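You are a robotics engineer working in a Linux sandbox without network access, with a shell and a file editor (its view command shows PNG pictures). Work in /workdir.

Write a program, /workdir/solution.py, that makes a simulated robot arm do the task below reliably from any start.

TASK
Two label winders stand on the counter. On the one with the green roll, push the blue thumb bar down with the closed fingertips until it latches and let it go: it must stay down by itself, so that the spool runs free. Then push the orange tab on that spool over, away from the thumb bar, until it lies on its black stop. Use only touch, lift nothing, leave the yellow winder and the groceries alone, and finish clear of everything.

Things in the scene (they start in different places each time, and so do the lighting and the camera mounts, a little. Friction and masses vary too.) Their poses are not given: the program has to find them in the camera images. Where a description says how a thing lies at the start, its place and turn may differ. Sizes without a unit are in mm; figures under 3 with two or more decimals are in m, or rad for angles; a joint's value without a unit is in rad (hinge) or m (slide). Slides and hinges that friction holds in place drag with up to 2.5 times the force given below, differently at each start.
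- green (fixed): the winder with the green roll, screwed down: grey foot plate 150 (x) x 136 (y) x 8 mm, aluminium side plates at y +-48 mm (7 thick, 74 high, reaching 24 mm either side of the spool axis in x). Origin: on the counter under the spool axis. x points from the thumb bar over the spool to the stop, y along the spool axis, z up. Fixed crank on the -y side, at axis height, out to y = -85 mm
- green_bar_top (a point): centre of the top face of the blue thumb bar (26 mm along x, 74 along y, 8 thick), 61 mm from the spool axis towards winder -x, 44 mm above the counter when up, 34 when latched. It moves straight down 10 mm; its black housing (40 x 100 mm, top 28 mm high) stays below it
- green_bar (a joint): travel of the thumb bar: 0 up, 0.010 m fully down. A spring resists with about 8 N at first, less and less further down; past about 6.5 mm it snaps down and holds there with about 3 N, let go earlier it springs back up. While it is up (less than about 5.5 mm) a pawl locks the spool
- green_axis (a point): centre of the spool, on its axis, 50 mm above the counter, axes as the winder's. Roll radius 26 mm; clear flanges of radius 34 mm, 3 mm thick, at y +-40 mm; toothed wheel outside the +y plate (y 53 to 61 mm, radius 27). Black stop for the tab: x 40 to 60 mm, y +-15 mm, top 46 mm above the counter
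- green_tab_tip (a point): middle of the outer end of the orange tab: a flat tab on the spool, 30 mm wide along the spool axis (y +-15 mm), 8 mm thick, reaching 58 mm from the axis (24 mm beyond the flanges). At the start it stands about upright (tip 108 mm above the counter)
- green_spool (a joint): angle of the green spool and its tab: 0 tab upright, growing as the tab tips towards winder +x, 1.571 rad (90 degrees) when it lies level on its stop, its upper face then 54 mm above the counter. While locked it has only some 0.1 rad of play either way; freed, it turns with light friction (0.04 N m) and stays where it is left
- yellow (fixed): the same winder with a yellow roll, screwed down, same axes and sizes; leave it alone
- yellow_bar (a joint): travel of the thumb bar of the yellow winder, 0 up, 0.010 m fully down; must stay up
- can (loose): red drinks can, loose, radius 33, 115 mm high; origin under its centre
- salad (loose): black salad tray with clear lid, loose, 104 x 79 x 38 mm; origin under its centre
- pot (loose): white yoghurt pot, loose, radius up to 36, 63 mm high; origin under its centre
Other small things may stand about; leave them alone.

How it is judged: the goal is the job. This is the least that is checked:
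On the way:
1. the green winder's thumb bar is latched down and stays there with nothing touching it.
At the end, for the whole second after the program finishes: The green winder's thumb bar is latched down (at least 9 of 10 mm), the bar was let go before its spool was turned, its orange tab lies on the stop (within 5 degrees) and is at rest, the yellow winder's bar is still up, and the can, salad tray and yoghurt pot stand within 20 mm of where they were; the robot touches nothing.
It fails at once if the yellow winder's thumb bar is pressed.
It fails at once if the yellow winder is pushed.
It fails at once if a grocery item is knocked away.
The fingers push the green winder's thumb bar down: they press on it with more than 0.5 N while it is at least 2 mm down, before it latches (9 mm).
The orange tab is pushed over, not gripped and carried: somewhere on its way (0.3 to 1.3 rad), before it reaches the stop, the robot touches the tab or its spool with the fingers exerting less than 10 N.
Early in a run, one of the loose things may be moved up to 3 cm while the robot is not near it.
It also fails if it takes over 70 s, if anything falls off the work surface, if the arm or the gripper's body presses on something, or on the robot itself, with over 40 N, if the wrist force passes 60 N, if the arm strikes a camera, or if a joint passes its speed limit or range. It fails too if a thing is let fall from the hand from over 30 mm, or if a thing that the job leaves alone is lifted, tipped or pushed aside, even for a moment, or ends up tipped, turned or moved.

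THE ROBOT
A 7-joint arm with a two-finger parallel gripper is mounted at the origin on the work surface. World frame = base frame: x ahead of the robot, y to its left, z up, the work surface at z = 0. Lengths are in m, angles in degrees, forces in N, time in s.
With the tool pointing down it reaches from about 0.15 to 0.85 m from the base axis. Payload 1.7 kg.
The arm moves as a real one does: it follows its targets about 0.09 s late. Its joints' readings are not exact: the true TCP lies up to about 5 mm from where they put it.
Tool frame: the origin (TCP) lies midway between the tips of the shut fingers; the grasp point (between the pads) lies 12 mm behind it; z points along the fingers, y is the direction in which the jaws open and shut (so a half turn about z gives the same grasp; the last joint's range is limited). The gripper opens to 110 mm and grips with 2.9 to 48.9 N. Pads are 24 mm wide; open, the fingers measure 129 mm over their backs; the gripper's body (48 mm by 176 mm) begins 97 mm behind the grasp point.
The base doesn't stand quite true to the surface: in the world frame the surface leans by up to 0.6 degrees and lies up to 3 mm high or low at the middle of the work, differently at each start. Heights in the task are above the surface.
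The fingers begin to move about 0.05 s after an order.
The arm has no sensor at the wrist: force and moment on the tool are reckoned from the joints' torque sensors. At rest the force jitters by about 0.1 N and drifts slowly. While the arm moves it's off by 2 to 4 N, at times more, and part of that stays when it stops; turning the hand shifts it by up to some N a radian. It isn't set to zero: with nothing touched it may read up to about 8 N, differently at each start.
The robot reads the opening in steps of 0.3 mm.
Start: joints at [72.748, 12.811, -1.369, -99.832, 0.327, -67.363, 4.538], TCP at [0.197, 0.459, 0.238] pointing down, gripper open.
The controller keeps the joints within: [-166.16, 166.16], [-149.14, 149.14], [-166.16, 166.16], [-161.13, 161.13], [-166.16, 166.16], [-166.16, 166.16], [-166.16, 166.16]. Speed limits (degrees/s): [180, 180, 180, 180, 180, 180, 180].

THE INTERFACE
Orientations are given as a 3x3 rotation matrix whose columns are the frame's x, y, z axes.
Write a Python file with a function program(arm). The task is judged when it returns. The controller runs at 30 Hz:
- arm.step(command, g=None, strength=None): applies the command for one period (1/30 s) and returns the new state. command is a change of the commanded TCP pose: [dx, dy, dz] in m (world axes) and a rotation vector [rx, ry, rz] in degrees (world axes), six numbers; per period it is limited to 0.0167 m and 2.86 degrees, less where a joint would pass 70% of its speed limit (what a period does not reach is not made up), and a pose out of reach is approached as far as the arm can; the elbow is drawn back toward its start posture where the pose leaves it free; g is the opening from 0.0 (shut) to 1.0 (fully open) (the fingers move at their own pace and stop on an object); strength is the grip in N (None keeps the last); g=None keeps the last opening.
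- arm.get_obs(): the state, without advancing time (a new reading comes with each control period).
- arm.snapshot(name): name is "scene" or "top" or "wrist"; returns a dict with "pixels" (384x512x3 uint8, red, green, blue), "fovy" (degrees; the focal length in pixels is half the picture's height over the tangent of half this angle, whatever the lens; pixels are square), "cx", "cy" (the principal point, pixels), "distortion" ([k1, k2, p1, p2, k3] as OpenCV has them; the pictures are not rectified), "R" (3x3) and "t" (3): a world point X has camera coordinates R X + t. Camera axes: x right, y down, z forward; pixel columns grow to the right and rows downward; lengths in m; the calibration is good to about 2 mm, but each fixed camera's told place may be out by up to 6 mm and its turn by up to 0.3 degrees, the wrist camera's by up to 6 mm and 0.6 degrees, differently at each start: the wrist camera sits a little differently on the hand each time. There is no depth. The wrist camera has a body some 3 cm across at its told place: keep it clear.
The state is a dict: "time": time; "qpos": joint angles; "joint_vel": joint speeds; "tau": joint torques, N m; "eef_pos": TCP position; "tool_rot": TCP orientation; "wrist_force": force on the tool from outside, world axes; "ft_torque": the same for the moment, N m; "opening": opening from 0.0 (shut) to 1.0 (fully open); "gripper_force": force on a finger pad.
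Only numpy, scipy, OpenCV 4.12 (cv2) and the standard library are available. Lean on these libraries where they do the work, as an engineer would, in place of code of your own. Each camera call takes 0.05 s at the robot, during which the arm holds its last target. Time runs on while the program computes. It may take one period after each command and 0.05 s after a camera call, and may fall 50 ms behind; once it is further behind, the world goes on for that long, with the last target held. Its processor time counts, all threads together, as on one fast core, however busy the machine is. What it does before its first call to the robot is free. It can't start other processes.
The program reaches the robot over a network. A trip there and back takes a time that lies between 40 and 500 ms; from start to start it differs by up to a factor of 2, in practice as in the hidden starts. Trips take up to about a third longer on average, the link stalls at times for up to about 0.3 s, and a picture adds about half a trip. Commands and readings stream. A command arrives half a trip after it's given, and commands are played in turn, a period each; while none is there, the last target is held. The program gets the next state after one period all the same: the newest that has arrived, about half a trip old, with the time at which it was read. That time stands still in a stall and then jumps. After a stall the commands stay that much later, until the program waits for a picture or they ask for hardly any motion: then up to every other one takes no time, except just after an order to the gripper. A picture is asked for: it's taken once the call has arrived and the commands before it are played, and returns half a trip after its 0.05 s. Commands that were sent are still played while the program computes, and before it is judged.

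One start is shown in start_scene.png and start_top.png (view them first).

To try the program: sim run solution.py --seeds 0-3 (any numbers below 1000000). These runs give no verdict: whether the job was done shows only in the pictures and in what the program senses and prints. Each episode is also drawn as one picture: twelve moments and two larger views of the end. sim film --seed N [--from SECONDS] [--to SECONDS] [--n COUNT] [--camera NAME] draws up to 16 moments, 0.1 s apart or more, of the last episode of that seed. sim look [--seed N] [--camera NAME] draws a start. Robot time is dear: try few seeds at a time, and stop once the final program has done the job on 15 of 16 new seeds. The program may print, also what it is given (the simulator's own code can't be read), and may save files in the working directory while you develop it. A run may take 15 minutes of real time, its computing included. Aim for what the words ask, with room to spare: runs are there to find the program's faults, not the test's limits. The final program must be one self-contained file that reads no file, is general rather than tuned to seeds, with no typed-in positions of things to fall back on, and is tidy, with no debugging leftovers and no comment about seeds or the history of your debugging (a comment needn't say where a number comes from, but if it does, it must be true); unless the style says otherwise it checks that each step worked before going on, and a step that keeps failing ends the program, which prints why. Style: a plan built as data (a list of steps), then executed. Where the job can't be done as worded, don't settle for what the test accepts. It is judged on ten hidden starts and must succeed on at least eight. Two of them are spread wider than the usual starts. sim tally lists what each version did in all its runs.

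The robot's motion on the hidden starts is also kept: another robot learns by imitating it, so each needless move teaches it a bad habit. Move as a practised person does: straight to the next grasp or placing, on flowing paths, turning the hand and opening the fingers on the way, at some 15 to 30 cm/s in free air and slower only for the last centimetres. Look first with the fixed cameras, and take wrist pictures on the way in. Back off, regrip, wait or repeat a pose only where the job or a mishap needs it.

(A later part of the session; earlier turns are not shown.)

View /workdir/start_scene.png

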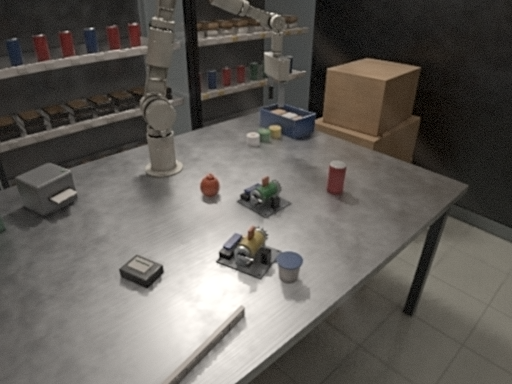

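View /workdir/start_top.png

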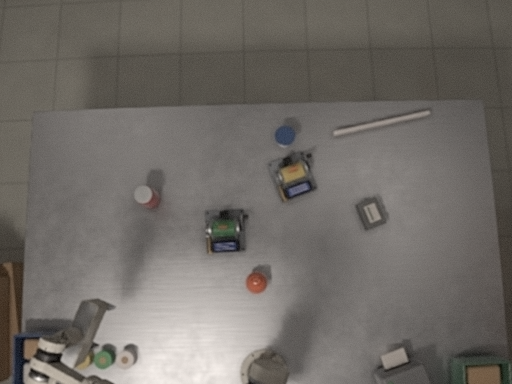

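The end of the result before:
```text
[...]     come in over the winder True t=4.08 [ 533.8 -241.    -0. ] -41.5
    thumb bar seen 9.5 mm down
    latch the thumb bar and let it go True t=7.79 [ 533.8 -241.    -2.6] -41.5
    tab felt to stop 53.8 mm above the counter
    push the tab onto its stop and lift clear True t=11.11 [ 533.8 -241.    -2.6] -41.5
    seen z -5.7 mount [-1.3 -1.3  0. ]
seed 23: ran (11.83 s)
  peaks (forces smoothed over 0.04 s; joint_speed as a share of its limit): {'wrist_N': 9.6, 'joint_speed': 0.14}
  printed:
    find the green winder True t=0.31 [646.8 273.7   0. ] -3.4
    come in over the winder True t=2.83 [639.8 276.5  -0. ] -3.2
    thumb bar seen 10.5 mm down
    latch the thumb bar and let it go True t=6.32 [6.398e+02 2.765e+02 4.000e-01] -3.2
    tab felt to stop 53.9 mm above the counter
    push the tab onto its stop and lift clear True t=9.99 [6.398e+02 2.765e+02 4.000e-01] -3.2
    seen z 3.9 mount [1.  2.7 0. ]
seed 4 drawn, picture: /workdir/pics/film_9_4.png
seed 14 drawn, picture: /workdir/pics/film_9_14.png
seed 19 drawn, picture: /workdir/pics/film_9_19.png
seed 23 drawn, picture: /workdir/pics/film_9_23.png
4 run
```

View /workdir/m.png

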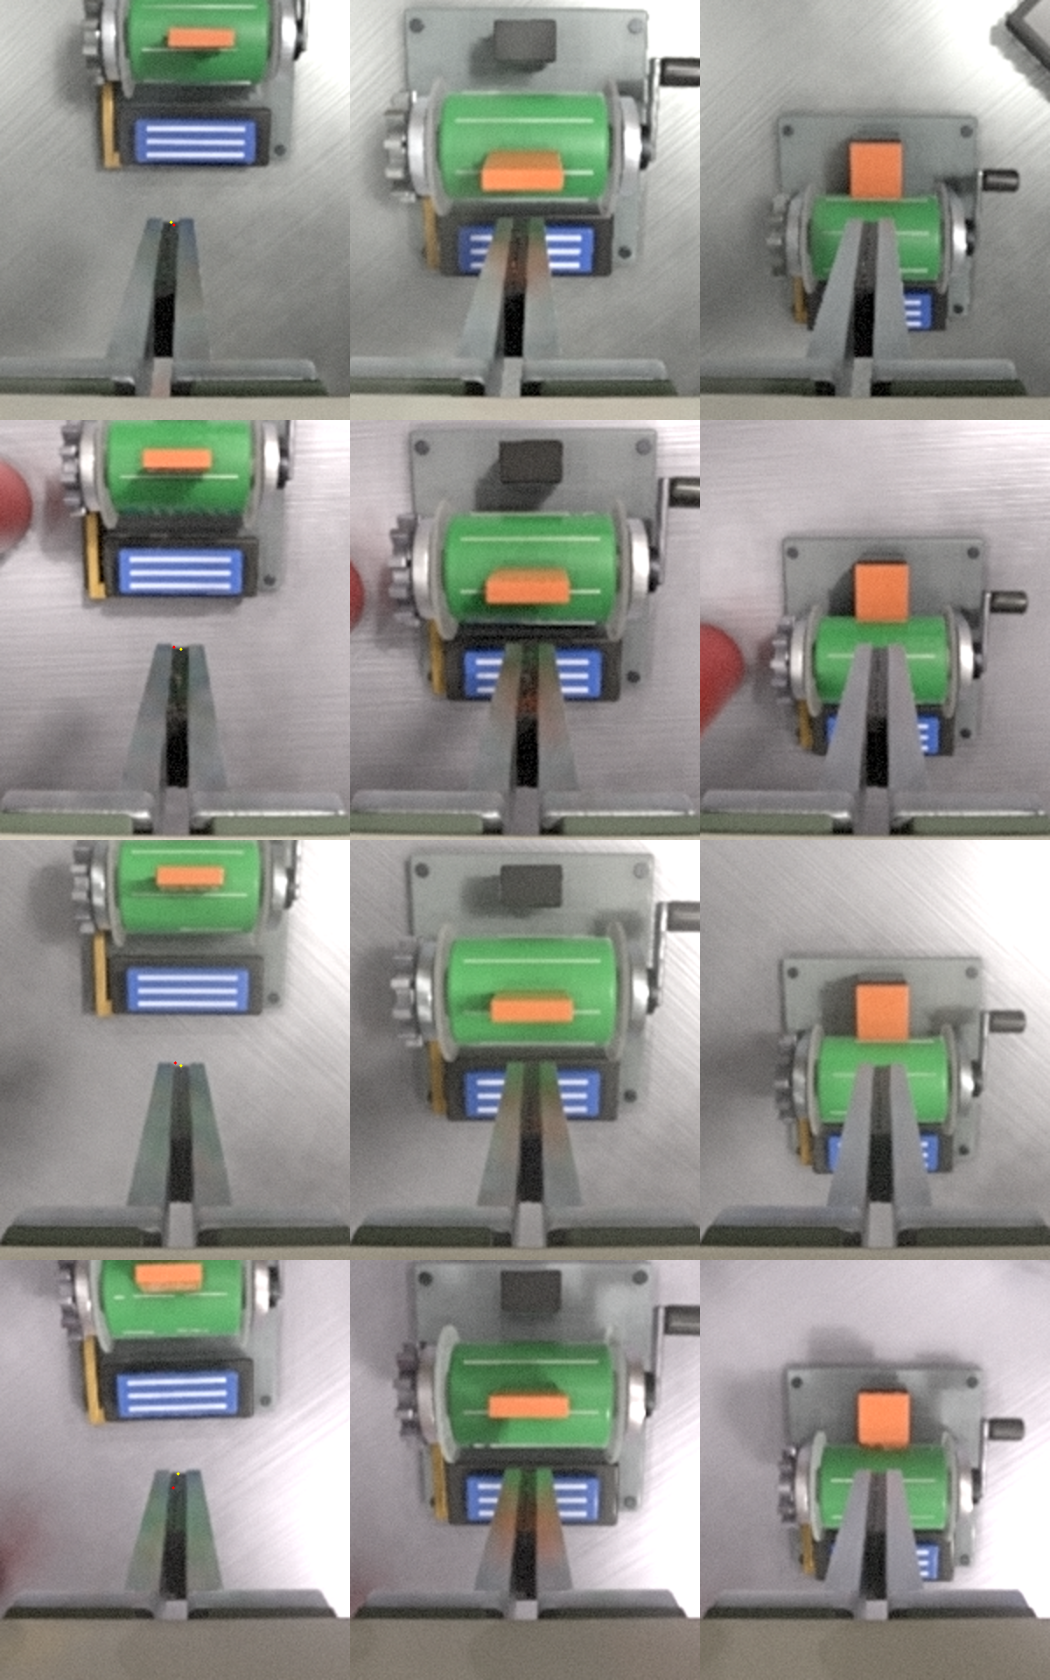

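```bash
cd /workdir; cat > stress.py <<'E'
from solution import *
import pickle,glob
rng=np.random.default_rng(0)
def alt(px):
    f=px.astype(float);g=f.mean(2,keepdims=True)
    f=(g+(f-g)*rng.uniform(.7,1.1))*rng.uniform(.5,1.6)*rng.uniform(.88,1.12,3)+rng.normal(0,2,f.shape)
    return np.clip(f,0,255).astype(np.uint8)
s=pickle.load(open('data/p0.pkl','rb'))['top'];bad=n=0;E=[]
for i in list(range(1,7))+list(range(9,39)):
    im=cv2.imread(f'pics/look_{i}.png')[...,::-1];w=find_winder(View({**s,'pixels':im}))
    for k in range(8):
        n+=1
        try: a=find_winder(View({**s,'pixels':alt(im)}));E.append((np.linalg.norm(a.origin-w.origin)*1e3,abs(np.degrees(a.yaw-w.yaw))))
        except StepFailed: bad+=1
print('top',bad,n,np.max(E,0))
for f in glob.glob('data/r_*'):
    D=pickle.load(open(f,'rb'));R=[]
    for k in range(15):
        try:
            (s,o,_,_),(s2,*_),(s3,*_)=D['pics'][1:4]
            v,v2,v3=[View({**x,'pixels':alt(x['pixels'])}) for x in (s,s2,s3)]
            e=mount_error(v,o['eef_pos']+o['tool_rot']@TIP_FRONT)
            for x in (v,v2,v3):x.centre+=e
            a=fit_bar(v,find_winder(v));b=fit_bar(v2,Frame(a.origin-(0,0,.005),a.yaw))
            face=[(x,y,.054) for x in (.042,.047,.052) for y in (-.008,0,.008)]
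            R.append([*a.origin*1e3,(a.origin-b.origin)[2]*1e3,100*np.median(sample(v3.purity(RED),v3.project(a.world(face))))])
        except StepFailed as x: print(x)
    print(np.min(R,0).round(1),np.max(R,0).round(1))
E
python3 stress.py
sed 's/floor = top - 0.95 \* BAR_TRAVEL/floor = top - (0.95 if N else 0.3) * BAR_TRAVEL/; s/lead = SHORT_LEAD if self.pressed else LONG_LEAD/lead = SHORT_LEAD/' solution.py > fault.py; cat >> fault.py <<'E'
N=[];M=[]
def cb(job):
    N.append(1);Job.check_bar_down(job)
    if len(N)==2: raise StepFailed('injected')
def ct(job):
    M.append(1);Job.check_tab_down(job)
    if len(M)==1: raise StepFailed('injected')
PLAN[2]=PLAN[2]._replace(check=cb);PLAN[3]=PLAN[3]._replace(check=ct)
E
sim run fault.py --seeds 5
```

```text
top 0 288 [12.67037815 13.26251221]
the thumb bar's outline is not clear in the wrist picture
[ 532.  -244.6   -8.3    7.1   13. ] [ 538.1 -240.2   -4.6   12.3   21.3]
[688.  123.2  -6.1   8.1  13.4] [694.1 127.9  -4.2  11.7  19.2]
[665.3 -95.2  -2.5   9.9  11.6] [666.5 -94.7   1.5  14.5  19.3]
[640.1 275.    1.8   7.6  13.8] [647.2 276.9   4.8  11.8  21.7]
seed 5: ran (26.8 s)
  peaks (forces smoothed over 0.04 s; joint_speed as a share of its limit): {'wrist_N': 22.89, 'joint_speed': 0.2}
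  printed:
    thumb bar seen 0.9 mm down
    latch the thumb bar and let it go, try 1 of 3: the thumb bar is not down
    thumb bar seen 11.3 mm down
    latch the thumb bar and let it go, try 2 of 3: injected
    thumb bar seen 11.3 mm down
    tab felt to stop 53.7 mm above the counter
    push the tab onto its stop and lift clear, try 1 of 3: injected
    tab felt to stop 53.7 mm above the counter
    done: the thumb bar is latched and the tab lies on its stop
seed 5 drawn, picture: /workdir/pics/film_10_5.png
1 run
```

```bash
cd /workdir; cat > stress2.py <<'E'
exec(open('stress.py').read().split("s=pickle")[0])
T=[]
for f in glob.glob('data/r_*'):
    D=pickle.load(open(f,'rb'));s,o,_,_=D['pics'][1];tip=o['eef_pos']+o['tool_rot']@TIP_FRONT
    v=View(s);e0=mount_error(v,tip);a0=fit_bar(v,find_winder(v));nb=0
    for k in range(40):
        px=alt(s['pixels']);v=View({**s,'pixels':px});e=mount_error(v,tip);g=find_winder(v)
        try:a=fit_bar(v,g)
        except StepFailed: a=g;print('fail')
        de,da=np.linalg.norm(e-e0)*1e3,np.linalg.norm((a.origin-a0.origin)[:2])*1e3
        if max(de,da)>2:
            print(f,'tip %.1f bar %.1f'%(de,da),((g.origin-a0.origin)*1e3).round(1),round(np.degrees(g.yaw-a0.yaw),1),round(np.degrees(a.yaw-a0.yaw),1),px.mean().round())
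            T.append(np.hstack([v.rgb[100:300,180:330,::-1].clip(0,255),np.repeat((v.purity(BLUE)[100:300,180:330,None]*2000).clip(0,255),3,2)]))
if T: cv2.imwrite('m.png',np.hstack(T[::max(1,len(T)//5)][:5]).astype(np.uint8))
E
python3 stress2.py
```

View /workdir/m.png

```text
data/r_5337.pkl tip 0.0 bar 6.3 [ 1.6 -0.6  5.7] 0.2 0.3 182.0
data/r_5337.pkl tip 0.0 bar 6.7 [ 1.7 -1.3  5.7] 0.2 -5.7 177.0
data/r_5337.pkl tip 0.0 bar 6.4 [ 2.  -1.   5.7] 0.2 0.1 185.0
data/r_5337.pkl tip 0.0 bar 3.6 [ 1.8 -1.2  5.7] 0.2 -3.1 165.0
data/r_6890.pkl tip 0.0 bar 6.7 [ 0.6 -1.9  5.7] -1.8 -0.1 175.0
data/r_6890.pkl tip 0.0 bar 6.8 [ 0.3 -2.3  5.7] -1.8 -0.1 169.0
data/r_6890.pkl tip 0.0 bar 6.7 [ 1.6 -0.6  5.7] -0.1 0.1 164.0
data/r_6890.pkl tip 0.0 bar 2.4 [ 0.4 -2.2  5.7] -1.8 2.2 153.0
data/r_6890.pkl tip 0.0 bar 4.0 [ 0.3 -2.3  5.7] -1.8 3.4 163.0
data/r_6890.pkl tip 0.0 bar 6.0 [ 1.2 -1.4  5.7] -0.7 5.1 164.0
data/r_6890.pkl tip 0.0 bar 2.6 [ 0.3 -2.3  5.7] -1.8 2.2 177.0
data/r_6890.pkl tip 0.0 bar 6.9 [ 1.7 -0.9  5.7] -0.1 0.1 166.0
data/r_6890.pkl tip 0.0 bar 2.6 [ 1.2 -1.5  5.7] -0.7 2.3 159.0
data/r_6890.pkl tip 0.0 bar 2.9 [ 1.7 -0.6  5.7] -0.0 2.6 165.0
data/r_6658.pkl tip 0.0 bar 6.9 [0.3 1.1 1.4] 0.3 0.5 184.0
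data/r_6658.pkl tip 0.0 bar 6.4 [0.4 1.1 1.4] 0.3 0.2 189.0
data/r_6658.pkl tip 0.0 bar 5.8 [1.  0.1 1.4] -0.9 0.2 166.0
data/r_6658.pkl tip 0.0 bar 6.3 [0.3 1.2 1.4] 0.3 0.2 186.0
data/r_6658.pkl tip 0.0 bar 6.1 [1.5 0.  1.4] -1.3 0.1 176.0
data/r_6658.pkl tip 0.0 bar 6.1 [0.9 0.5 1.4] -0.7 -0.0 175.0
data/r_6398.pkl tip 0.0 bar 6.6 [ 0.4 -1.  -3.9] -1.0 0.2 169.0
data/r_6398.pkl tip 0.0 bar 2.6 [ 0.4 -1.3 -3.9] -1.0 -2.2 168.0
data/r_6398.pkl tip 0.0 bar 6.8 [ 0.5 -0.  -3.9] 0.2 -0.3 188.0
fail
data/r_6398.pkl tip 0.0 bar 6.6 [ 0.6  0.3 -3.9] 0.2 0.1 168.0
```

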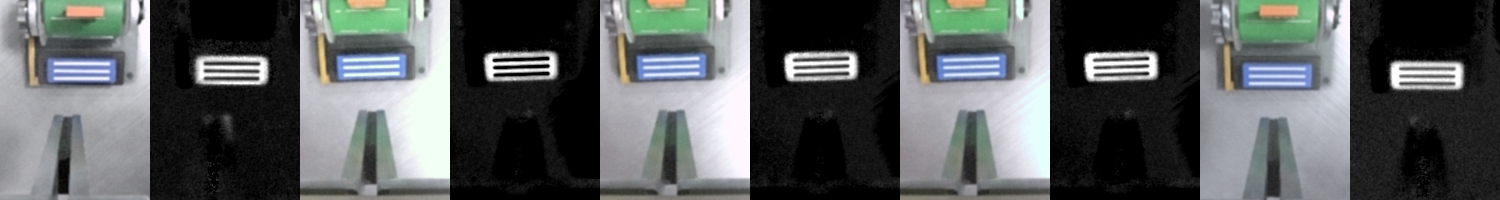

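```bash
cd /workdir; python3 - <<'E'
s=open('solution.py').read()
s=s.replace("    blue = view.excess(BLUE)\n","    blue = cv2.morphologyEx(view.excess(BLUE), cv2.MORPH_CLOSE, np.ones((7, 7)))   # fills the white stripes\n")
open('solution.py','w').write(s)
E
python3 stress2.py; python3 stress.py; python3 off.py; cat solution.py
```

```text
top 0 288 [12.67037815 13.26251221]
[ 532.3 -241.3   -8.3    6.5   13.1] [ 533.8 -240.3   -5.    12.6   21.3]
[687.8 125.8  -7.4   8.   13.2] [689.3 127.4  -3.4  12.3  19.2]
[665.4 -95.5  -4.4   9.2  11.5] [666.6 -94.8   1.   15.5  19.3]
[639.9 274.7   1.3   8.   13.9] [641.3 276.8   7.9  14.5  21.7]
top [607.31495263 181.90528594   0.        ] -9.15336608886719 0.03024458885192871
 mount [ 2.  -2.7  0. ]
0 [598.4 180.    0. ] [596.6 180.3   2.6] [-7.8 -8.2] 0.058
 mount [ 0.8 -3.1 -0. ]
1 [597.2 179.6   0. ] [595.4 180.9   2.6] [-8.8 -8.2] 0.052
2 [595.4 180.9  -2.4] [595.4 180.5   1.5] [-8.2 -8.3] 0.029
3 [595.4 180.9  -2.4] [599.8 186.2   2.3] [-8.2 -2.2] 0.039
4 [595.4 180.9  -2.4] [595.1 180.5  -9. ] [-8.2 -8.2] 0.032
5 [595.4 180.9  -2.4] [595.2 180.5  -8.1] [-8.2 -8.2] 0.031
top [ 528.28374702 -247.54819853    0.        ] 16.941976547241214 0.024120330810546875
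 mount [ 1.2  4.4 -0. ]
0 [ 528.6 -260.2    0. ] [ 526.4 -260.5   -1. ] [15.5 15.6] 0.05
 mount [0.2 3.5 0. ]
1 [ 527.  -259.7    0. ] [ 525.1 -260.    -1.6] [15.6 15.6] 0.051
2 [ 525.1 -260.    -6.6] [ 525.6 -260.6   -2. ] [15.6 15.2] 0.028
3 [ 525.1 -260.    -6.6] [ 531.7 -258.4   -2.8] [15.6 15.8] 0.032
4 [ 525.1 -260.    -6.6] [ 525.6 -260.5  -12.1] [15.6 15.4] 0.027
"""Latch the green label winder's thumb bar, then push its tab over onto the stop.

The top camera finds the winder, one wrist picture on the way in places it relative to the
fingertips, and touching the thumb bar gives its height. Lengths are in m. Points named in
capitals are in the winder's frame: x from the bar to the stop, y along the spool, z up.
"""
from collections import deque, namedtuple

import cv2
import numpy as np
from scipy.interpolate import BPoly
from scipy.ndimage import gaussian_filter1d, map_coordinates
from scipy.optimize import least_squares
from scipy.spatial.transform import Rotation

# The winder.
BAR_X, BAR_TOP, BAR_TRAVEL = -0.061, 0.044, 0.010
BAR_LENGTH, BAR_WIDTH = 0.074, 0.026
AXIS_Z, ROLL_LENGTH, ROLL_DIAMETER = 0.050, 0.077, 0.052
TAB_LYING_TOP = 0.054

# The hand.
PERIOD = 1 / 30
GRIP = 8.0                                   # N, just holds the fingers shut
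TIP_FRONT = np.array([0.008, 0.0, 0.0])      # the pads' end on the camera's side, tool frame
FREE_SPEED, NEAR_SPEED, TAB_SPEED = 0.28, 0.18, 0.10
PRESS_SPEED, SEAT_SPEED = 0.015, 0.003
ACCELERATION = 0.5
TURN_RATE = np.radians(70)
LONG_LEAD, SHORT_LEAD = 0.008, 0.0035        # how far a target may run ahead of the readings
TOUCH_FORCE, STOP_FORCE, HARD_END_FORCE = 4.5, 6.0, 18.0

# Places of the TCP.
HEIGHT_DOUBT = 0.010                         # of the winder's height, until the bar is touched
LOOK = (-0.088, 0, 0.145)
OVER_BAR = (BAR_X, 0, BAR_TOP + HEIGHT_DOUBT)
BEHIND_TAB = (-0.030, 0, 0.096)
ON_TAB = (0.049, 0, TAB_LYING_TOP)
CLEAR = (0.030, 0, 0.145)

TRIES = 3
RED, GREEN, BLUE = range(3)


class StepFailed(Exception):
    """A step did not work; the message says why."""


class Frame:
    """An upright frame in the world: an origin and a turn about z."""

    def __init__(self, origin, yaw):
        self.origin, self.yaw = np.array(origin, float), float(yaw)
        self.turn = Rotation.from_euler("z", yaw)

    def world(self, points):
        return self.origin + self.turn.apply(points)


# ---------------------------------------------------------------- seeing

class View:
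    """A picture with its calibration."""

    def __init__(self, shot):
        pixels = shot["pixels"].astype(np.float32)
        grey = np.median(pixels[::8, ::8].reshape(-1, 3), axis=0)
        self.rgb = cv2.GaussianBlur(pixels * (grey.mean() / grey), (0, 0), 0.7)
        focal = len(pixels) / 2 / np.tan(np.radians(shot["fovy"]) / 2)
        self.K = np.array([[focal, 0, shot["cx"]], [0, focal, shot["cy"]], [0, 0, 1]])
        self.distortion = np.array(shot["distortion"], float)
        self.R = np.array(shot["R"], float)
        self.centre = -self.R.T @ shot["t"]

    def project(self, points):
        local = (np.reshape(points, (-1, 3)) - self.centre) @ self.R.T
        return cv2.projectPoints(local, np.zeros(3), np.zeros(3), self.K, self.distortion)[0][:, 0]

    def on_level(self, pixels, z):
        """World points at height z that are seen at these pixels."""
        flat = cv2.undistortPoints(np.array(pixels, float).reshape(-1, 1, 2), self.K, self.distortion)[:, 0]
        rays = np.c_[flat, np.ones(len(flat))] @ self.R
        return self.centre + rays * (z - self.centre[2]) / rays[:, 2:]

    def excess(self, channel):
        """By how much one colour channel exceeds both others."""
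        a, b = (self.rgb[..., c] for c in range(3) if c != channel)
        return self.rgb[..., channel] - np.maximum(a, b)

    def purity(self, channel):
        """The excess as a share of the brightness, so that shade matters little."""
        return self.excess(channel) / (self.rgb.sum(axis=2) + 30)


def sample(image, pixels):
    return map_coordinates(image, [pixels[..., 1], pixels[..., 0]], order=1, mode="nearest")


def patches(view, channel, z, size):
    """Patches of a colour, of about the given size: (centre, long direction, misfit) of each."""
    purity, found = view.purity(channel), []
    for threshold in (0.025, 0.04, 0.06):
        mask = (purity > threshold).astype(np.uint8)
        for outline in cv2.findContours(mask, cv2.RETR_EXTERNAL, cv2.CHAIN_APPROX_NONE)[0]:
            if len(outline) < 20:
                continue
            centre, sides, angle = cv2.minAreaRect(view.on_level(outline, z)[:, :2].astype(np.float32))
            angle = np.radians(angle if sides[0] > sides[1] else angle + 90)
            misfit = np.linalg.norm(np.sort(sides)[::-1] - size)
            if misfit < 0.025:
                found.append((np.array(centre), np.array([np.cos(angle), np.sin(angle)]), misfit))
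    return found


def find_winder(view):
    """The frame of the winder: a green roll with a blue bar lying alongside it."""
    rolls = patches(view, GREEN, AXIS_Z, (ROLL_LENGTH, ROLL_DIAMETER))
    pairs = []
    for bar, along, bar_misfit in patches(view, BLUE, BAR_TOP, (BAR_LENGTH, BAR_WIDTH)):
        for roll, _, roll_misfit in rolls:
            ahead = np.array([along[1], -along[0]])
            ahead *= np.sign(ahead @ (roll - bar))
            origin = bar - BAR_X * ahead
            miss = np.linalg.norm(origin - roll)
            if miss < 0.02:
                pairs.append((miss + bar_misfit + roll_misfit, *origin, np.arctan2(ahead[1], ahead[0])))
    if not pairs:
        raise StepFailed("no green roll with a blue bar beside it is in view")
    _, x, y, yaw = min(pairs)
    return Frame((x, y, 0), yaw)


def bar_rim():
    """Points on the ends and the rear edge of the bar's top, with their outward normals.

    The front edge merges with the bar's side, and the fingers may hide the rear edge's middle.
    """
    rim = []
    for side in (-1, 1):
        rim += [(BAR_X + x, side * BAR_LENGTH / 2, BAR_TOP, 0, side, 0) for x in np.linspace(-0.008, 0.008, 9)]
        rim += [(BAR_X - BAR_WIDTH / 2, side * y, BAR_TOP, -1, 0, 0) for y in np.linspace(0.024, 0.034, 9)]
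    return np.hsplit(np.array(rim), 2)


def fit_bar(view, guess):
    """The frame, height included, in which an unpressed bar would look as this one does."""
    points, normals = bar_rim()
    blue = cv2.morphologyEx(view.excess(BLUE), cv2.MORPH_CLOSE, np.ones((7, 7)))   # fills the white stripes
    pose = np.r_[guess.origin, guess.yaw]
    for reach in (8, 4, 3):
        frame = Frame(pose[:3], pose[3])
        expected = view.project(frame.world(points))
        outward = view.project(frame.world(points + 0.001 * normals)) - expected
        outward /= np.linalg.norm(outward, axis=1, keepdims=True)
        offsets = np.arange(-reach, reach, 0.1)
        profiles = sample(blue, expected[:, None] + offsets[:, None] * outward[:, None])
        fall = -gaussian_filter1d(profiles, 7, order=1, mode="nearest")
        edges = expected + offsets[fall.argmax(axis=1), None] * outward

        def misses(p):
            return ((view.project(Frame(p[:3], p[3]).world(points)) - edges) * outward).sum(axis=1)

        pose = least_squares(misses, pose, loss="soft_l1", f_scale=0.5, x_scale=[1, 1, 5, 20]).x
    if np.median(np.abs(misses(pose))) > 0.6:
        raise StepFailed("the thumb bar's outline is not clear in the wrist picture")
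    return Frame(pose[:3], pose[3])


def mount_error(view, tip):
    """How far the wrist camera sits from its told place, from where it sees the fingertips.

    The shut pads show as a dark slit between the fingers; `tip` is where that should end.
    """
    grey = view.rgb.mean(axis=2)
    u, v = np.round(view.project(tip)[0]).astype(int)
    across = cv2.blur(grey, (5, 5))
    slit = np.minimum(np.roll(across, 9, axis=1), np.roll(across, -9, axis=1)) - cv2.blur(grey, (9, 5))
    rows = np.arange(v + 18, v + 60)
    columns = u - 25 + slit[rows, u - 25:u + 26].argmax(axis=1)
    du, dv, u0, v0 = cv2.fitLine(np.c_[columns, rows].astype(np.float32), cv2.DIST_L1, 0, 0.01, 0.01).ravel()
    rows = np.arange(v - 20, v + 22, 0.5)
    line = np.c_[u0 + (rows - v0) * du / dv, rows]
    shade = np.log(sample(grey, line) + 10)
    ends = np.arange(12, len(rows) - 12)
    contrast = [shade[i - 10:i - 2].min() - shade[i + 3:].max() for i in ends]
    near = ends[np.argmax(contrast)] + np.arange(-3, 4)
    end = near[np.gradient(shade)[near].argmin()]
    if max(contrast) < 0.1:
        print("the fingertips are not clear in the wrist picture: using the camera's told place")
        return np.zeros(3)
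    return tip - view.on_level(line[end], tip[2])[0]


# ---------------------------------------------------------------- moving

class Hand:
    """Streams TCP targets with the fingers shut and keeps the newest readings."""

    def __init__(self, arm):
        self.arm = arm
        self.readings = deque(maxlen=12)         # (time, TCP height, upward force)
        state = arm.get_obs()
        self.position, self.turn = np.array(state["eef_pos"]), Rotation.from_matrix(state["tool_rot"])

    def send(self, position, turn=None):
        """Commands one period; says whether a new reading came with it."""
        turn = self.turn if turn is None else turn
        change = np.r_[position - self.position, (turn * self.turn.inv()).as_rotvec(degrees=True)]
        state = self.arm.step(change, g=0.0, strength=GRIP)
        self.position, self.turn = position, turn
        fresh = not self.readings or state["time"] > self.readings[-1][0]
        if fresh:
            self.readings.append((state["time"], state["eef_pos"][2], state["wrist_force"][2]))
        return fresh

    def sink(self, speed, floor):
        """One period of straight descent that does not go below `floor`."""
        drop = np.clip(self.position[2] - floor, 0, speed * PERIOD)
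        return self.send(self.position - (0, 0, drop))

    def usual_force(self):
        return np.median([force for _, _, force in self.readings])

    def glide(self, points, turn, speed, end_speed):
        """Follows the Bezier curve from here through the control points, turning on the way."""
        path = BPoly(np.vstack([self.position, points])[:, None], [0, 1])(np.linspace(0, 1, 400))
        pieces = np.linalg.norm(np.diff(path, axis=0), axis=1)
        done = np.cumsum(pieces) - pieces / 2
        squared = np.minimum(2 * ACCELERATION * done, end_speed ** 2 + 2 * ACCELERATION * (pieces.sum() - done))
        times = np.r_[0, np.cumsum(pieces / np.clip(np.sqrt(squared), 1e-4, speed))]
        first, swing = self.turn, (turn * self.turn.inv()).as_rotvec()
        duration = max(times[-1], 1.5 * np.linalg.norm(swing) / TURN_RATE)
        for share in np.linspace(0, 1, int(duration / PERIOD) + 2)[1:]:
            position = np.array([np.interp(share * times[-1], times, axis) for axis in path.T])
            self.send(position, Rotation.from_rotvec(swing * share ** 2 * (3 - 2 * share)) * first)


# ---------------------------------------------------------------- the job

class Job:
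    """The actions and checks that the plan is made of, and what they have found out."""

    def __init__(self, arm):
        self.arm, self.hand = arm, Hand(arm)
        self.winder = None           # where the winder is, for moving
        self.seen = None             # where the wrist camera saw it, with the bar up
        self.mount_error = np.zeros(3)
        self.pressed = False
        self.stop_height = None      # where the tab was felt to stop, above the counter

    def wrist_view(self):
        view = View(self.arm.snapshot("wrist"))
        view.centre += self.mount_error
        return view

    def glide(self, points, speed, end_speed=0.0):
        """Moves with the fingers down and the wrist camera on the winder's +x side."""
        turn = self.winder.turn * Rotation.from_euler("x", np.pi)
        self.hand.glide(self.winder.world(points), turn, speed, end_speed)

    def locate_from_above(self):
        self.winder = find_winder(View(self.arm.snapshot("top")))

    def locate_from_hand(self):
        view = View(self.arm.snapshot("wrist"))
        state = self.arm.get_obs()
        if np.linalg.norm(state["eef_pos"] - self.hand.position) > 0.01:
            raise StepFailed("the arm has not reached the place above the winder")
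        if state["opening"] > 0.03:
            raise StepFailed("the fingers are not shut")
        self.mount_error = mount_error(view, state["eef_pos"] + state["tool_rot"] @ TIP_FRONT)
        view.centre += self.mount_error
        self.seen = fit_bar(view, find_winder(view))
        bar = view.on_level(view.project(self.seen.world((BAR_X, 0, BAR_TOP))), BAR_TOP)[0]
        self.winder = Frame(bar - self.seen.turn.apply((BAR_X, 0, BAR_TOP)), self.seen.yaw)

    def press_bar(self):
        """Feels for the bar's top, takes the winder's height from it, and pushes through the snap.

        Readings come late, so the target never leads them by as much as the bar's travel, and
        by much less when the first thing felt could be the bar's hard end: on a second press,
        or once a gap in the readings could have hidden the first touch.
        """
        hand, start = self.hand, self.hand.position[2]
        lead = SHORT_LEAD if self.pressed else LONG_LEAD
        self.pressed = True
        top, touches, idle = None, [], hand.usual_force()
        floor = start - 2 * HEIGHT_DOUBT - BAR_TRAVEL
        for _ in range(int(10 / PERIOD)):
            before = hand.readings[-1][1]
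            fresh = hand.sink(PRESS_SPEED, max(floor, min(before, start) - lead))
            _, z, force = hand.readings[-1]
            push = force - idle if z < start + 0.003 else 0.0
            if push > HARD_END_FORCE:
                top = z + BAR_TRAVEL
                break
            if top is not None:
                if hand.position[2] < floor + 1e-5:
                    break
            elif fresh:
                if min(before, start) - z > 0.002:
                    lead = SHORT_LEAD
                if push > TOUCH_FORCE:
                    touches.append((min(before, z + 0.002) + z) / 2)
                else:
                    touches, idle = [], hand.usual_force()
                if len(touches) == 2:
                    top = touches[0]
                    floor = top - 0.95 * BAR_TRAVEL
                elif z < floor + 0.001:
                    break
        if top is not None:
            self.winder.origin[2] = top - BAR_TOP

    def check_bar_down(self):
        now = fit_bar(self.wrist_view(), Frame(self.seen.origin - (0, 0, BAR_TRAVEL / 2), self.seen.yaw))
        travel = self.seen.origin[2] - now.origin[2]
        print(f"thumb bar seen {travel * 1000:.1f} mm down")
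        if travel < BAR_TRAVEL / 2:
            raise StepFailed("the thumb bar is not down")

    def seat_tab(self):
        """Eases the tab down until the stop is felt under it."""
        hand, idle = self.hand, self.hand.usual_force()
        expected = self.winder.world(ON_TAB)[2]
        self.stop_height = None
        for _ in range(int(4 / PERIOD)):
            hand.sink(SEAT_SPEED, max(expected - 0.005, min(hand.readings[-1][1], expected) - 0.002))
            _, z, force = hand.readings[-1]
            if z < expected + 0.008 and force - idle > STOP_FORCE:
                self.stop_height = z - self.winder.origin[2]
                return

    def check_tab_down(self):
        view = self.wrist_view()
        if self.stop_height is None:
            raise StepFailed("the stop was not felt under the tab")
        print(f"tab felt to stop {self.stop_height * 1000:.1f} mm above the counter")
        if self.stop_height > TAB_LYING_TOP + 0.003:
            raise StepFailed("the tab sticks before it reaches the stop")
        face = [(x, y, TAB_LYING_TOP) for x in (0.042, 0.047, 0.052) for y in (-0.008, 0, 0.008)]
        if np.median(sample(view.purity(RED), view.project(self.seen.world(face)))) < 0.04:
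            raise StepFailed("the orange tab is not seen on the stop")


# actions and redo (what leads back to the step's start) are lists of (method, *arguments).
Step = namedtuple("Step", "name actions check redo", defaults=[()])


def at_height(point, z):
    return (*point[:2], z)


PLAN = [
    Step("find the green winder", [], Job.locate_from_above),
    Step("come in over the winder",
         [(Job.glide, [at_height(LOOK, 0.21), LOOK], FREE_SPEED)],
         Job.locate_from_hand),
    Step("latch the thumb bar and let it go",
         [(Job.glide, [at_height(OVER_BAR, 0.10), OVER_BAR], NEAR_SPEED, PRESS_SPEED),
          (Job.press_bar,),
          (Job.glide, [at_height(OVER_BAR, BEHIND_TAB[2]), BEHIND_TAB], NEAR_SPEED)],
         Job.check_bar_down),
    Step("push the tab onto its stop and lift clear",
         [(Job.glide, [(0.020, 0, BEHIND_TAB[2]), at_height(ON_TAB, 0.092), ON_TAB], TAB_SPEED, SEAT_SPEED),
          (Job.seat_tab,),
          (Job.glide, [at_height(ON_TAB, 0.11), CLEAR], NEAR_SPEED)],
         Job.check_tab_down,
         redo=[(Job.glide, [(-0.045, 0, CLEAR[2]), BEHIND_TAB], NEAR_SPEED)]),
]


def carry_out(job, step):
    """Does a step and checks it, up to TRIES times; says whether it worked."""
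    for attempt in range(TRIES):
        for action, *arguments in [*(step.redo if attempt else ()), *step.actions]:
            action(job, *arguments)
        try:
            step.check(job)
            return True
        except StepFailed as why:
            print(f"{step.name}, try {attempt + 1} of {TRIES}: {why}")
    return False


def program(arm):
    job = Job(arm)
    for step in PLAN:
        if not carry_out(job, step):
            print(f"stopped: could not {step.name}")
            return
    print("done: the thumb bar is latched and the tab lies on its stop")
Traceback (most recent call last):
  File "/workdir/off.py", line 13, in <module>
    r=fit_bar(v,g)
  File "/workdir/solution.py", line 165, in fit_bar
    raise StepFailed("the thumb bar's outline is not clear in the wrist picture")
solution.StepFailed: the thumb bar's outline is not clear in the wrist picture
```

```bash
cd /workdir; cat > dbg.py <<'E'
import re,pickle,glob
src=open('solution.py').read().replace("    if np.median(np.abs(misses(pose))) > 0.6:","    DBG.append((view,blue,edges,misses(pose)))\n    if False:")
DBG=[];exec(src)
T=[]
for f in ['data/p1_5283.pkl','data/p1_6075.pkl']+glob.glob('data/r_*'):
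    D=pickle.load(open(f,'rb'));P=D['pics'];(s,o,_,_),s2=(P[0],P[5][0]) if 'p1' in f else (P[1],P[2][0])
    v,v2=View(s),View(s2);e=mount_error(v,o['eef_pos']+o['tool_rot']@TIP_FRONT);v.centre+=e;v2.centre+=e
    a=fit_bar(v,find_winder(v));m1=np.median(abs(DBG[-1][3]));b=fit_bar(v2,Frame(a.origin-(0,0,.005),a.yaw))
    _,blue,edges,m=DBG[-1];print(f,round((a.origin-b.origin)[2]*1e3,1),round(m1,2),np.median(abs(m)).round(2),np.abs(m).max().round(1))
    im=cv2.cvtColor(cv2.resize((blue[205:275,195:315]*3+30).clip(0,255).astype(np.uint8),None,fx=5,fy=5),cv2.COLOR_GRAY2BGR)
    for p in edges: cv2.circle(im,tuple(((p-[195,205]+.5)*5).astype(int)),2,(0,0,255),-1)
    T.append(im)
cv2.imwrite('m.png',np.vstack([np.hstack(T[i:i+2]) for i in (0,2,4)]))
E
python3 dbg.py
```

View /workdir/m.png

```text
data/p1_5283.pkl 8.9 0.1 0.35 3.9
data/p1_6075.pkl 10.7 0.1 0.12 0.7
data/r_5337.pkl 9.4 0.1 0.2 0.6
data/r_6890.pkl 9.9 0.1 0.11 0.8
data/r_6658.pkl 10.8 0.1 0.11 0.7
data/r_6398.pkl 10.5 0.09 0.11 0.7
```

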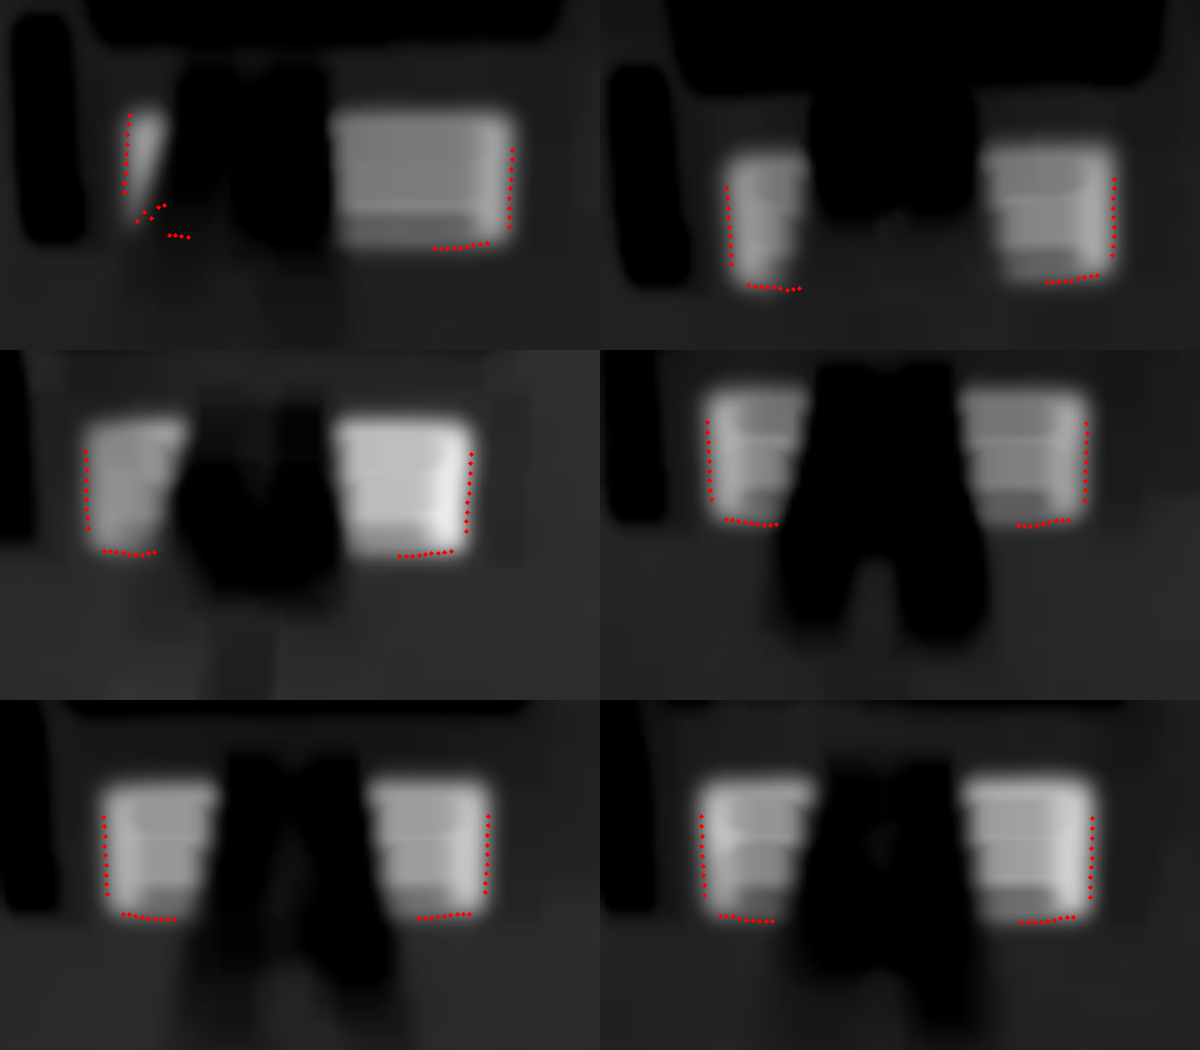

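```bash
cd /workdir; sed -i 's/np.abs(misses(pose))) > 0.6:/np.abs(misses(pose))) > 1.0:/; s/^TOUCH_FORCE, STOP_FORCE, HARD_END_FORCE = 4.5, 6.0, 18.0/&   # N above the idle reading/' solution.py; python3 off.py | tail -1; sim run solution.py --seeds 1000-1007
```

```text
5 [ 525.1 -260.    -6.6] [ 522.2 -254.    -6.7] [15.6 21.7] 0.028
seed 1000: ran (12.59 s)
  peaks (forces smoothed over 0.04 s; joint_speed as a share of its limit): {'wrist_N': 16.65, 'joint_speed': 0.23}
  printed:
    thumb bar seen 11.3 mm down
    tab felt to stop 54.6 mm above the counter
    done: the thumb bar is latched and the tab lies on its stop
seed 1001: ran (11.94 s)
  peaks (forces smoothed over 0.04 s; joint_speed as a share of its limit): {'wrist_N': 8.9, 'joint_speed': 0.18}
  printed:
    thumb bar seen 10.6 mm down
    tab felt to stop 53.3 mm above the counter
    done: the thumb bar is latched and the tab lies on its stop
seed 1002: ran (12.1 s)
  peaks (forces smoothed over 0.04 s; joint_speed as a share of its limit): {'wrist_N': 10.75, 'joint_speed': 0.25}
  printed:
    thumb bar seen 9.9 mm down
    tab felt to stop 53.7 mm above the counter
    done: the thumb bar is latched and the tab lies on its stop
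seed 1003: ran (11.28 s)
  peaks (forces smoothed over 0.04 s; joint_speed as a share of its limit): {'wrist_N': 12.93, 'joint_speed': 0.15}
  printed:
    thumb bar seen 10.8 mm down
    tab felt to stop 53.8 mm above the counter
    done: the thumb bar is latched and the tab lies on its stop
seed 1004: ran (11.97 s)
  peaks (forces smoothed over 0.04 s; joint_speed as a share of its limit): {'wrist_N': 11.33, 'joint_speed': 0.16}
  printed:
    thumb bar seen 10.0 mm down
    tab felt to stop 54.0 mm above the counter
    done: the thumb bar is latched and the tab lies on its stop
seed 1005: ran (11.01 s)
  peaks (forces smoothed over 0.04 s; joint_speed as a share of its limit): {'wrist_N': 10.66, 'joint_speed': 0.14}
  printed:
    thumb bar seen 9.6 mm down
    tab felt to stop 53.4 mm above the counter
    done: the thumb bar is latched and the tab lies on its stop
seed 1006: ran (12.84 s)
  peaks (forces smoothed over 0.04 s; joint_speed as a share of its limit): {'wrist_N': 11.63, 'joint_speed': 0.27}
  printed:
    thumb bar seen 11.1 mm down
    tab felt to stop 54.4 mm above the counter
    done: the thumb bar is latched and the tab lies on its stop
seed 1007: ran (12.59 s)
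  peaks (forces smoothed over 0.04 s; joint_speed as a share of its limit): {'wrist_N': 10.08, 'joint_speed': 0.19}
  printed:
    thumb bar seen 11.0 mm down
    tab felt to stop 54.0 mm above the counter
    done: the thumb bar is latched and the tab lies on its stop
seed 1000 drawn, picture: /workdir/pics/film_18_1000.png
seed 1001 drawn, picture: /workdir/pics/film_18_1001.png
seed 1002 drawn, picture: /workdir/pics/film_18_1002.png
seed 1003 drawn, picture: /workdir/pics/film_18_1003.png
seed 1004 drawn, picture: /workdir/pics/film_18_1004.png
seed 1005 drawn, picture: /workdir/pics/film_18_1005.png
seed 1006 drawn, picture: /workdir/pics/film_18_1006.png
seed 1007 drawn, picture: /workdir/pics/film_18_1007.png
8 run
```

```bash
cd /workdir; sim run solution.py --seeds 1008-1015 | grep -v drawn; python3 -c "
import cv2,glob,numpy as np
T=[]
for s in range(1000,1016):
    im=cv2.imread(sorted(glob.glob(f'pics/film_*_{s}.png'))[-1]);T.append(cv2.resize(im[675:],(600,225),interpolation=cv2.INTER_AREA))
T+=[T[0]*0]*2
cv2.imwrite('m.png',np.vstack([np.hstack(T[i:i+3]) for i in range(0,18,3)]))"; sim film --seed 1000 --from 4.5 --to 12 --n 16 --camera wrist; sim tally
```

View /workdir/m.png

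```text
seed 1008: ran (13.02 s)
  peaks (forces smoothed over 0.04 s; joint_speed as a share of its limit): {'wrist_N': 9.88, 'joint_speed': 0.2}
  printed:
    thumb bar seen 10.7 mm down
    tab felt to stop 54.5 mm above the counter
    done: the thumb bar is latched and the tab lies on its stop
seed 1009: ran (12.01 s)
  peaks (forces smoothed over 0.04 s; joint_speed as a share of its limit): {'wrist_N': 11.01, 'joint_speed': 0.18}
  printed:
    thumb bar seen 11.1 mm down
    tab felt to stop 53.5 mm above the counter
    done: the thumb bar is latched and the tab lies on its stop
seed 1010: ran (13.25 s)
  peaks (forces smoothed over 0.04 s; joint_speed as a share of its limit): {'wrist_N': 12.02, 'joint_speed': 0.28}
  printed:
    thumb bar seen 9.4 mm down
    tab felt to stop 53.3 mm above the counter
    done: the thumb bar is latched and the tab lies on its stop
seed 1011: ran (13.06 s)
  peaks (forces smoothed over 0.04 s; joint_speed as a share of its limit): {'wrist_N': 11.61, 'joint_speed': 0.26}
  printed:
    thumb bar seen 10.9 mm down
    tab felt to stop 53.6 mm above the counter
    done: the thumb bar is latched and the tab lies on its stop
seed 1012: ran (11.31 s)
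  peaks (forces smoothed over 0.04 s; joint_speed as a share of its limit): {'wrist_N': 10.55, 'joint_speed': 0.14}
  printed:
    thumb bar seen 9.8 mm down
    tab felt to stop 53.5 mm above the counter
    done: the thumb bar is latched and the tab lies on its stop
seed 1013: ran (12.92 s)
  peaks (forces smoothed over 0.04 s; joint_speed as a share of its limit): {'wrist_N': 11.84, 'joint_speed': 0.18}
  printed:
    thumb bar seen 10.6 mm down
    tab felt to stop 52.9 mm above the counter
    done: the thumb bar is latched and the tab lies on its stop
seed 1014: ran (12.62 s)
  peaks (forces smoothed over 0.04 s; joint_speed as a share of its limit): {'wrist_N': 12.37, 'joint_speed': 0.24}
  printed:
    thumb bar seen 10.4 mm down
    tab felt to stop 53.9 mm above the counter
    done: the thumb bar is latched and the tab lies on its stop
seed 1015: ran (12.08 s)
  peaks (forces smoothed over 0.04 s; joint_speed as a share of its limit): {'wrist_N': 11.75, 'joint_speed': 0.22}
  printed:
    thumb bar seen 9.4 mm down
    tab felt to stop 54.5 mm above the counter
    done: the thumb bar is latched and the tab lies on its stop
8 run
picture: /workdir/pics/part_0_1000.png
version 1, probe0.py: 1 runs, on seeds 0; peak wrist force 0 N, highest fall 0 mm, largest shift of a thing to be left alone 0 mm
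version 2, probe1.py: 2 runs, on seeds 0-1; peak wrist force 44 N, highest fall 0 mm, largest shift of a thing to be left alone 0 mm
version 3, dev.py: 2 runs, on seeds 2-3; peak wrist force 12 N, highest fall 0 mm, largest shift of a thing to be left alone 0 mm
version 4, dev.py: 4 runs, on seeds 4,14,19,23; peak wrist force 12 N, highest fall 0 mm, largest shift of a thing to be left alone 1 mm
version 5, fault.py: 1 runs, on seeds 5; peak wrist force 23 N, highest fall 0 mm, largest shift of a thing to be left alone 0 mm
version 6, solution.py as it stands: 16 runs, on seeds 1000-1015; peak wrist force 17 N, highest fall 0 mm, largest shift of a thing to be left alone 1 mm
```

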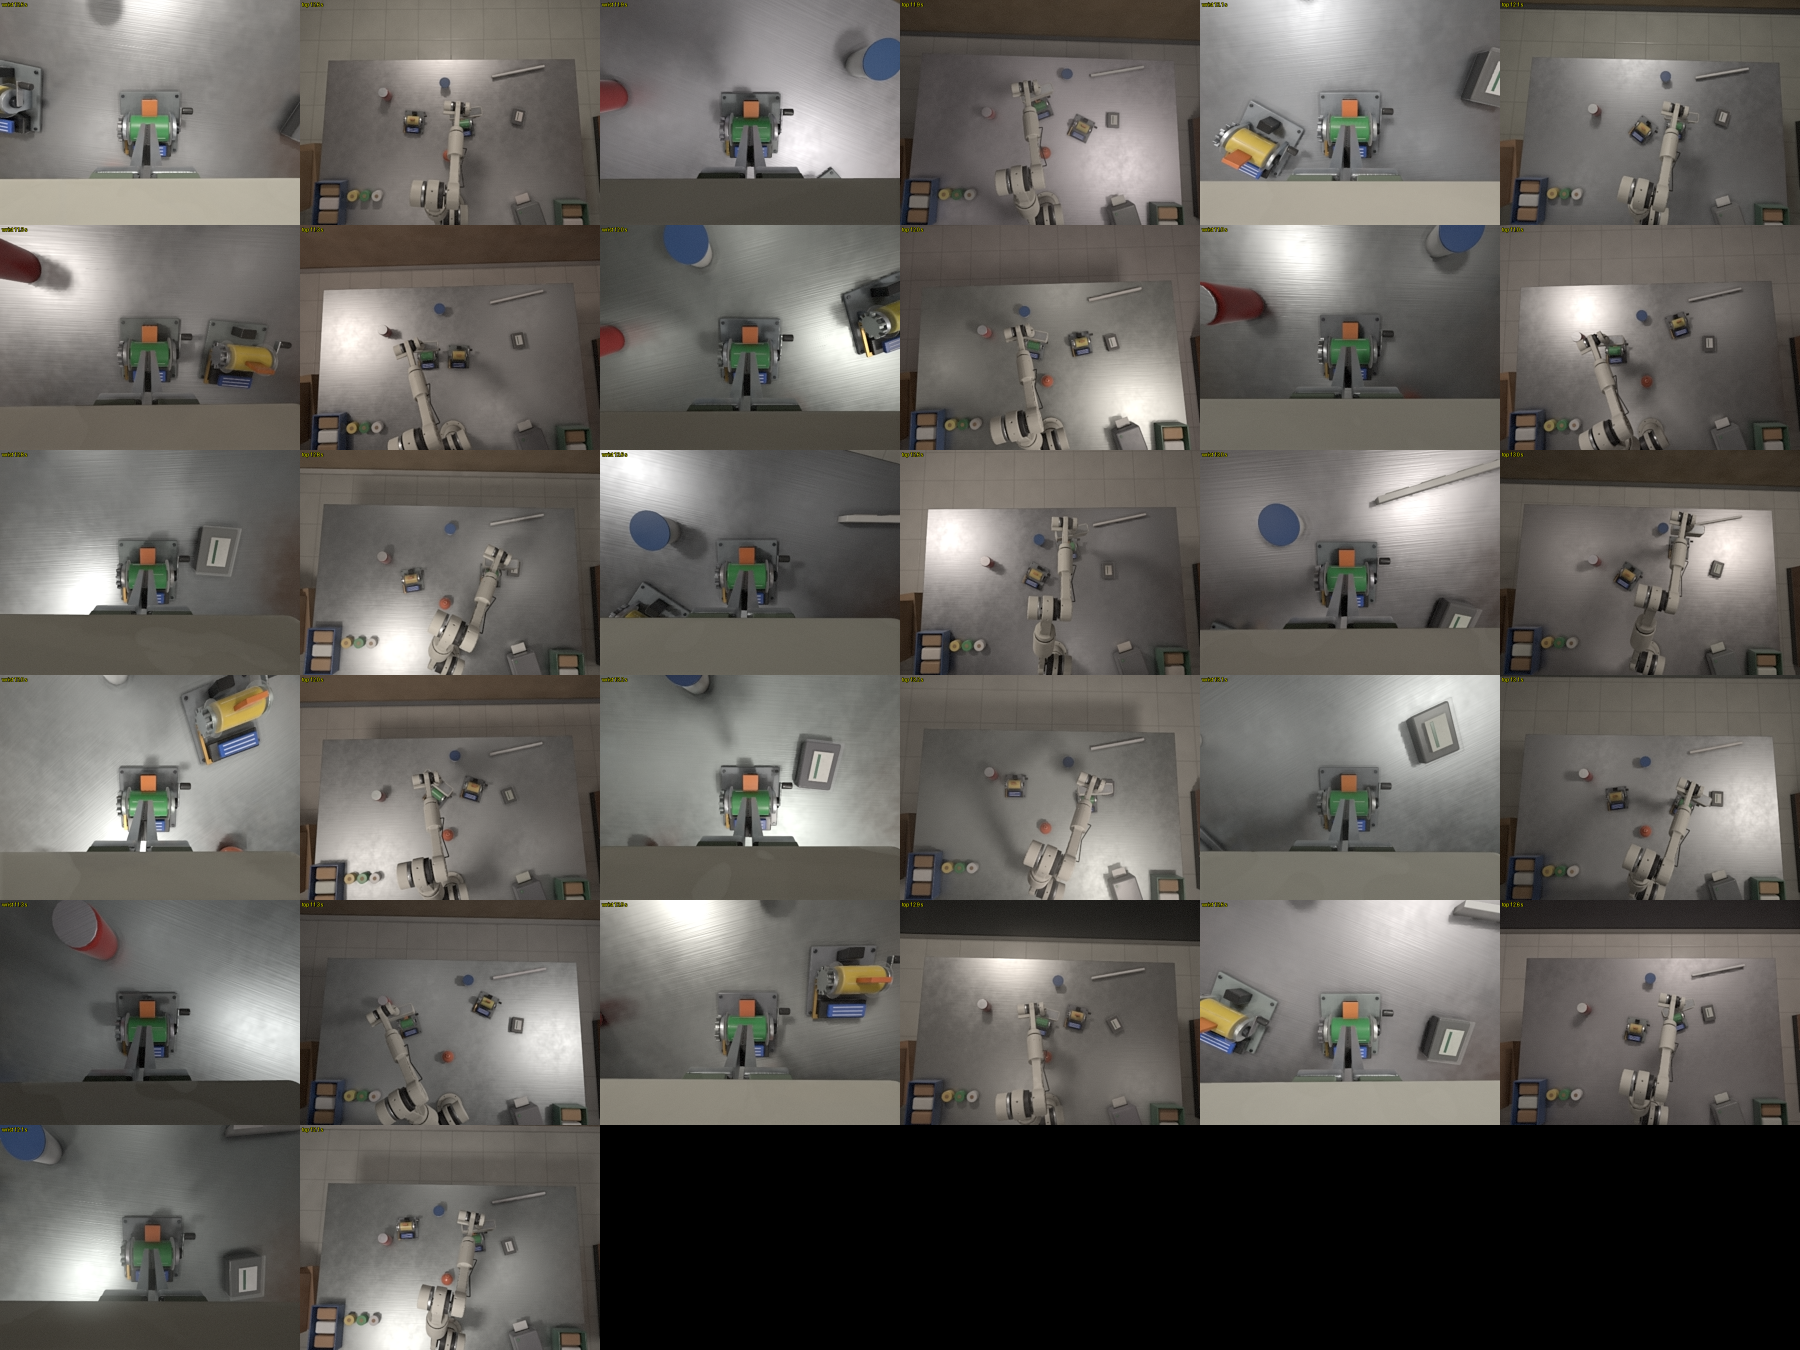

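View /workdir/pics/part_0_1000.png

```bash
cd /workdir; rm -rf dev.py fault.py dbg.py probe*.py wrap_tail.py common.py off*.py stress*.py show.py tr.py m.png __pycache__ data; ls
```

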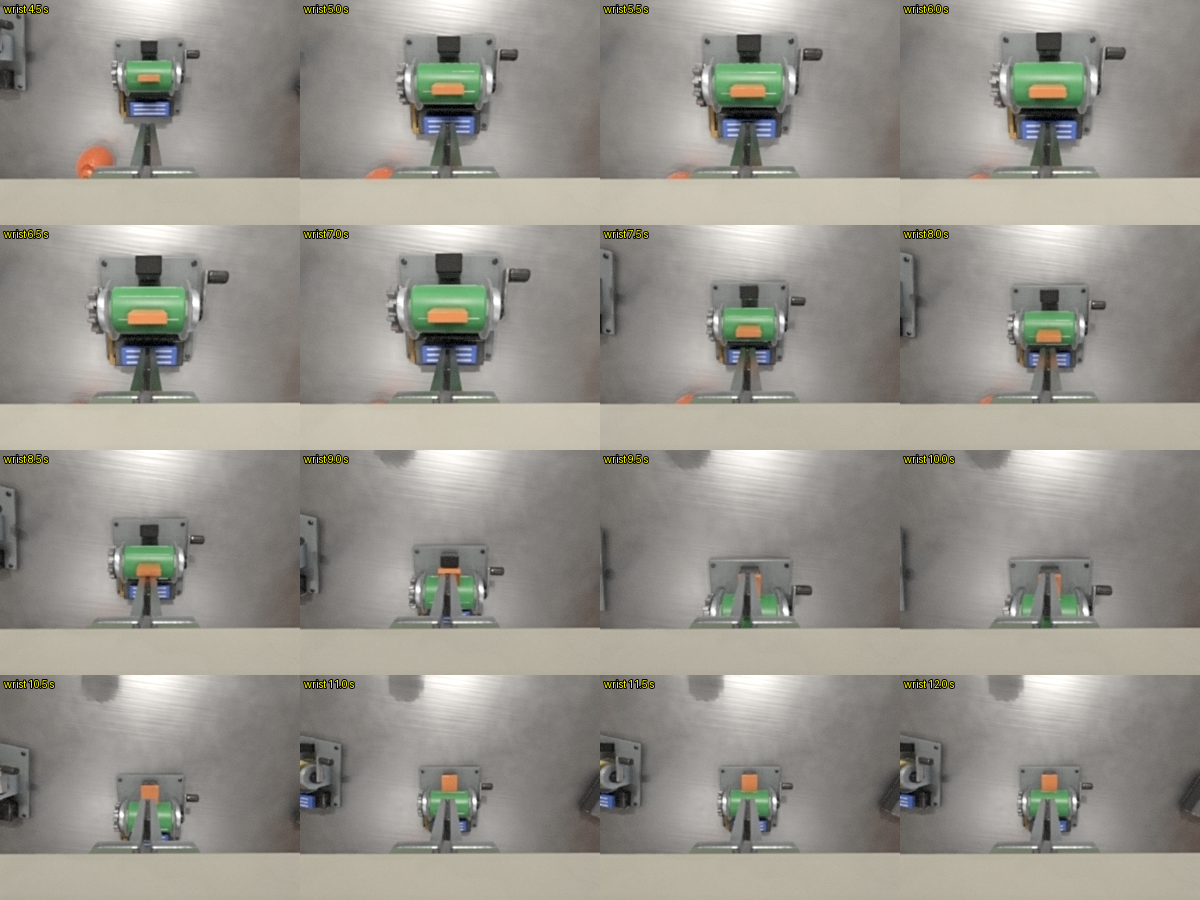

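```text
pics
solution.py
start_scene.png
start_top.png
```

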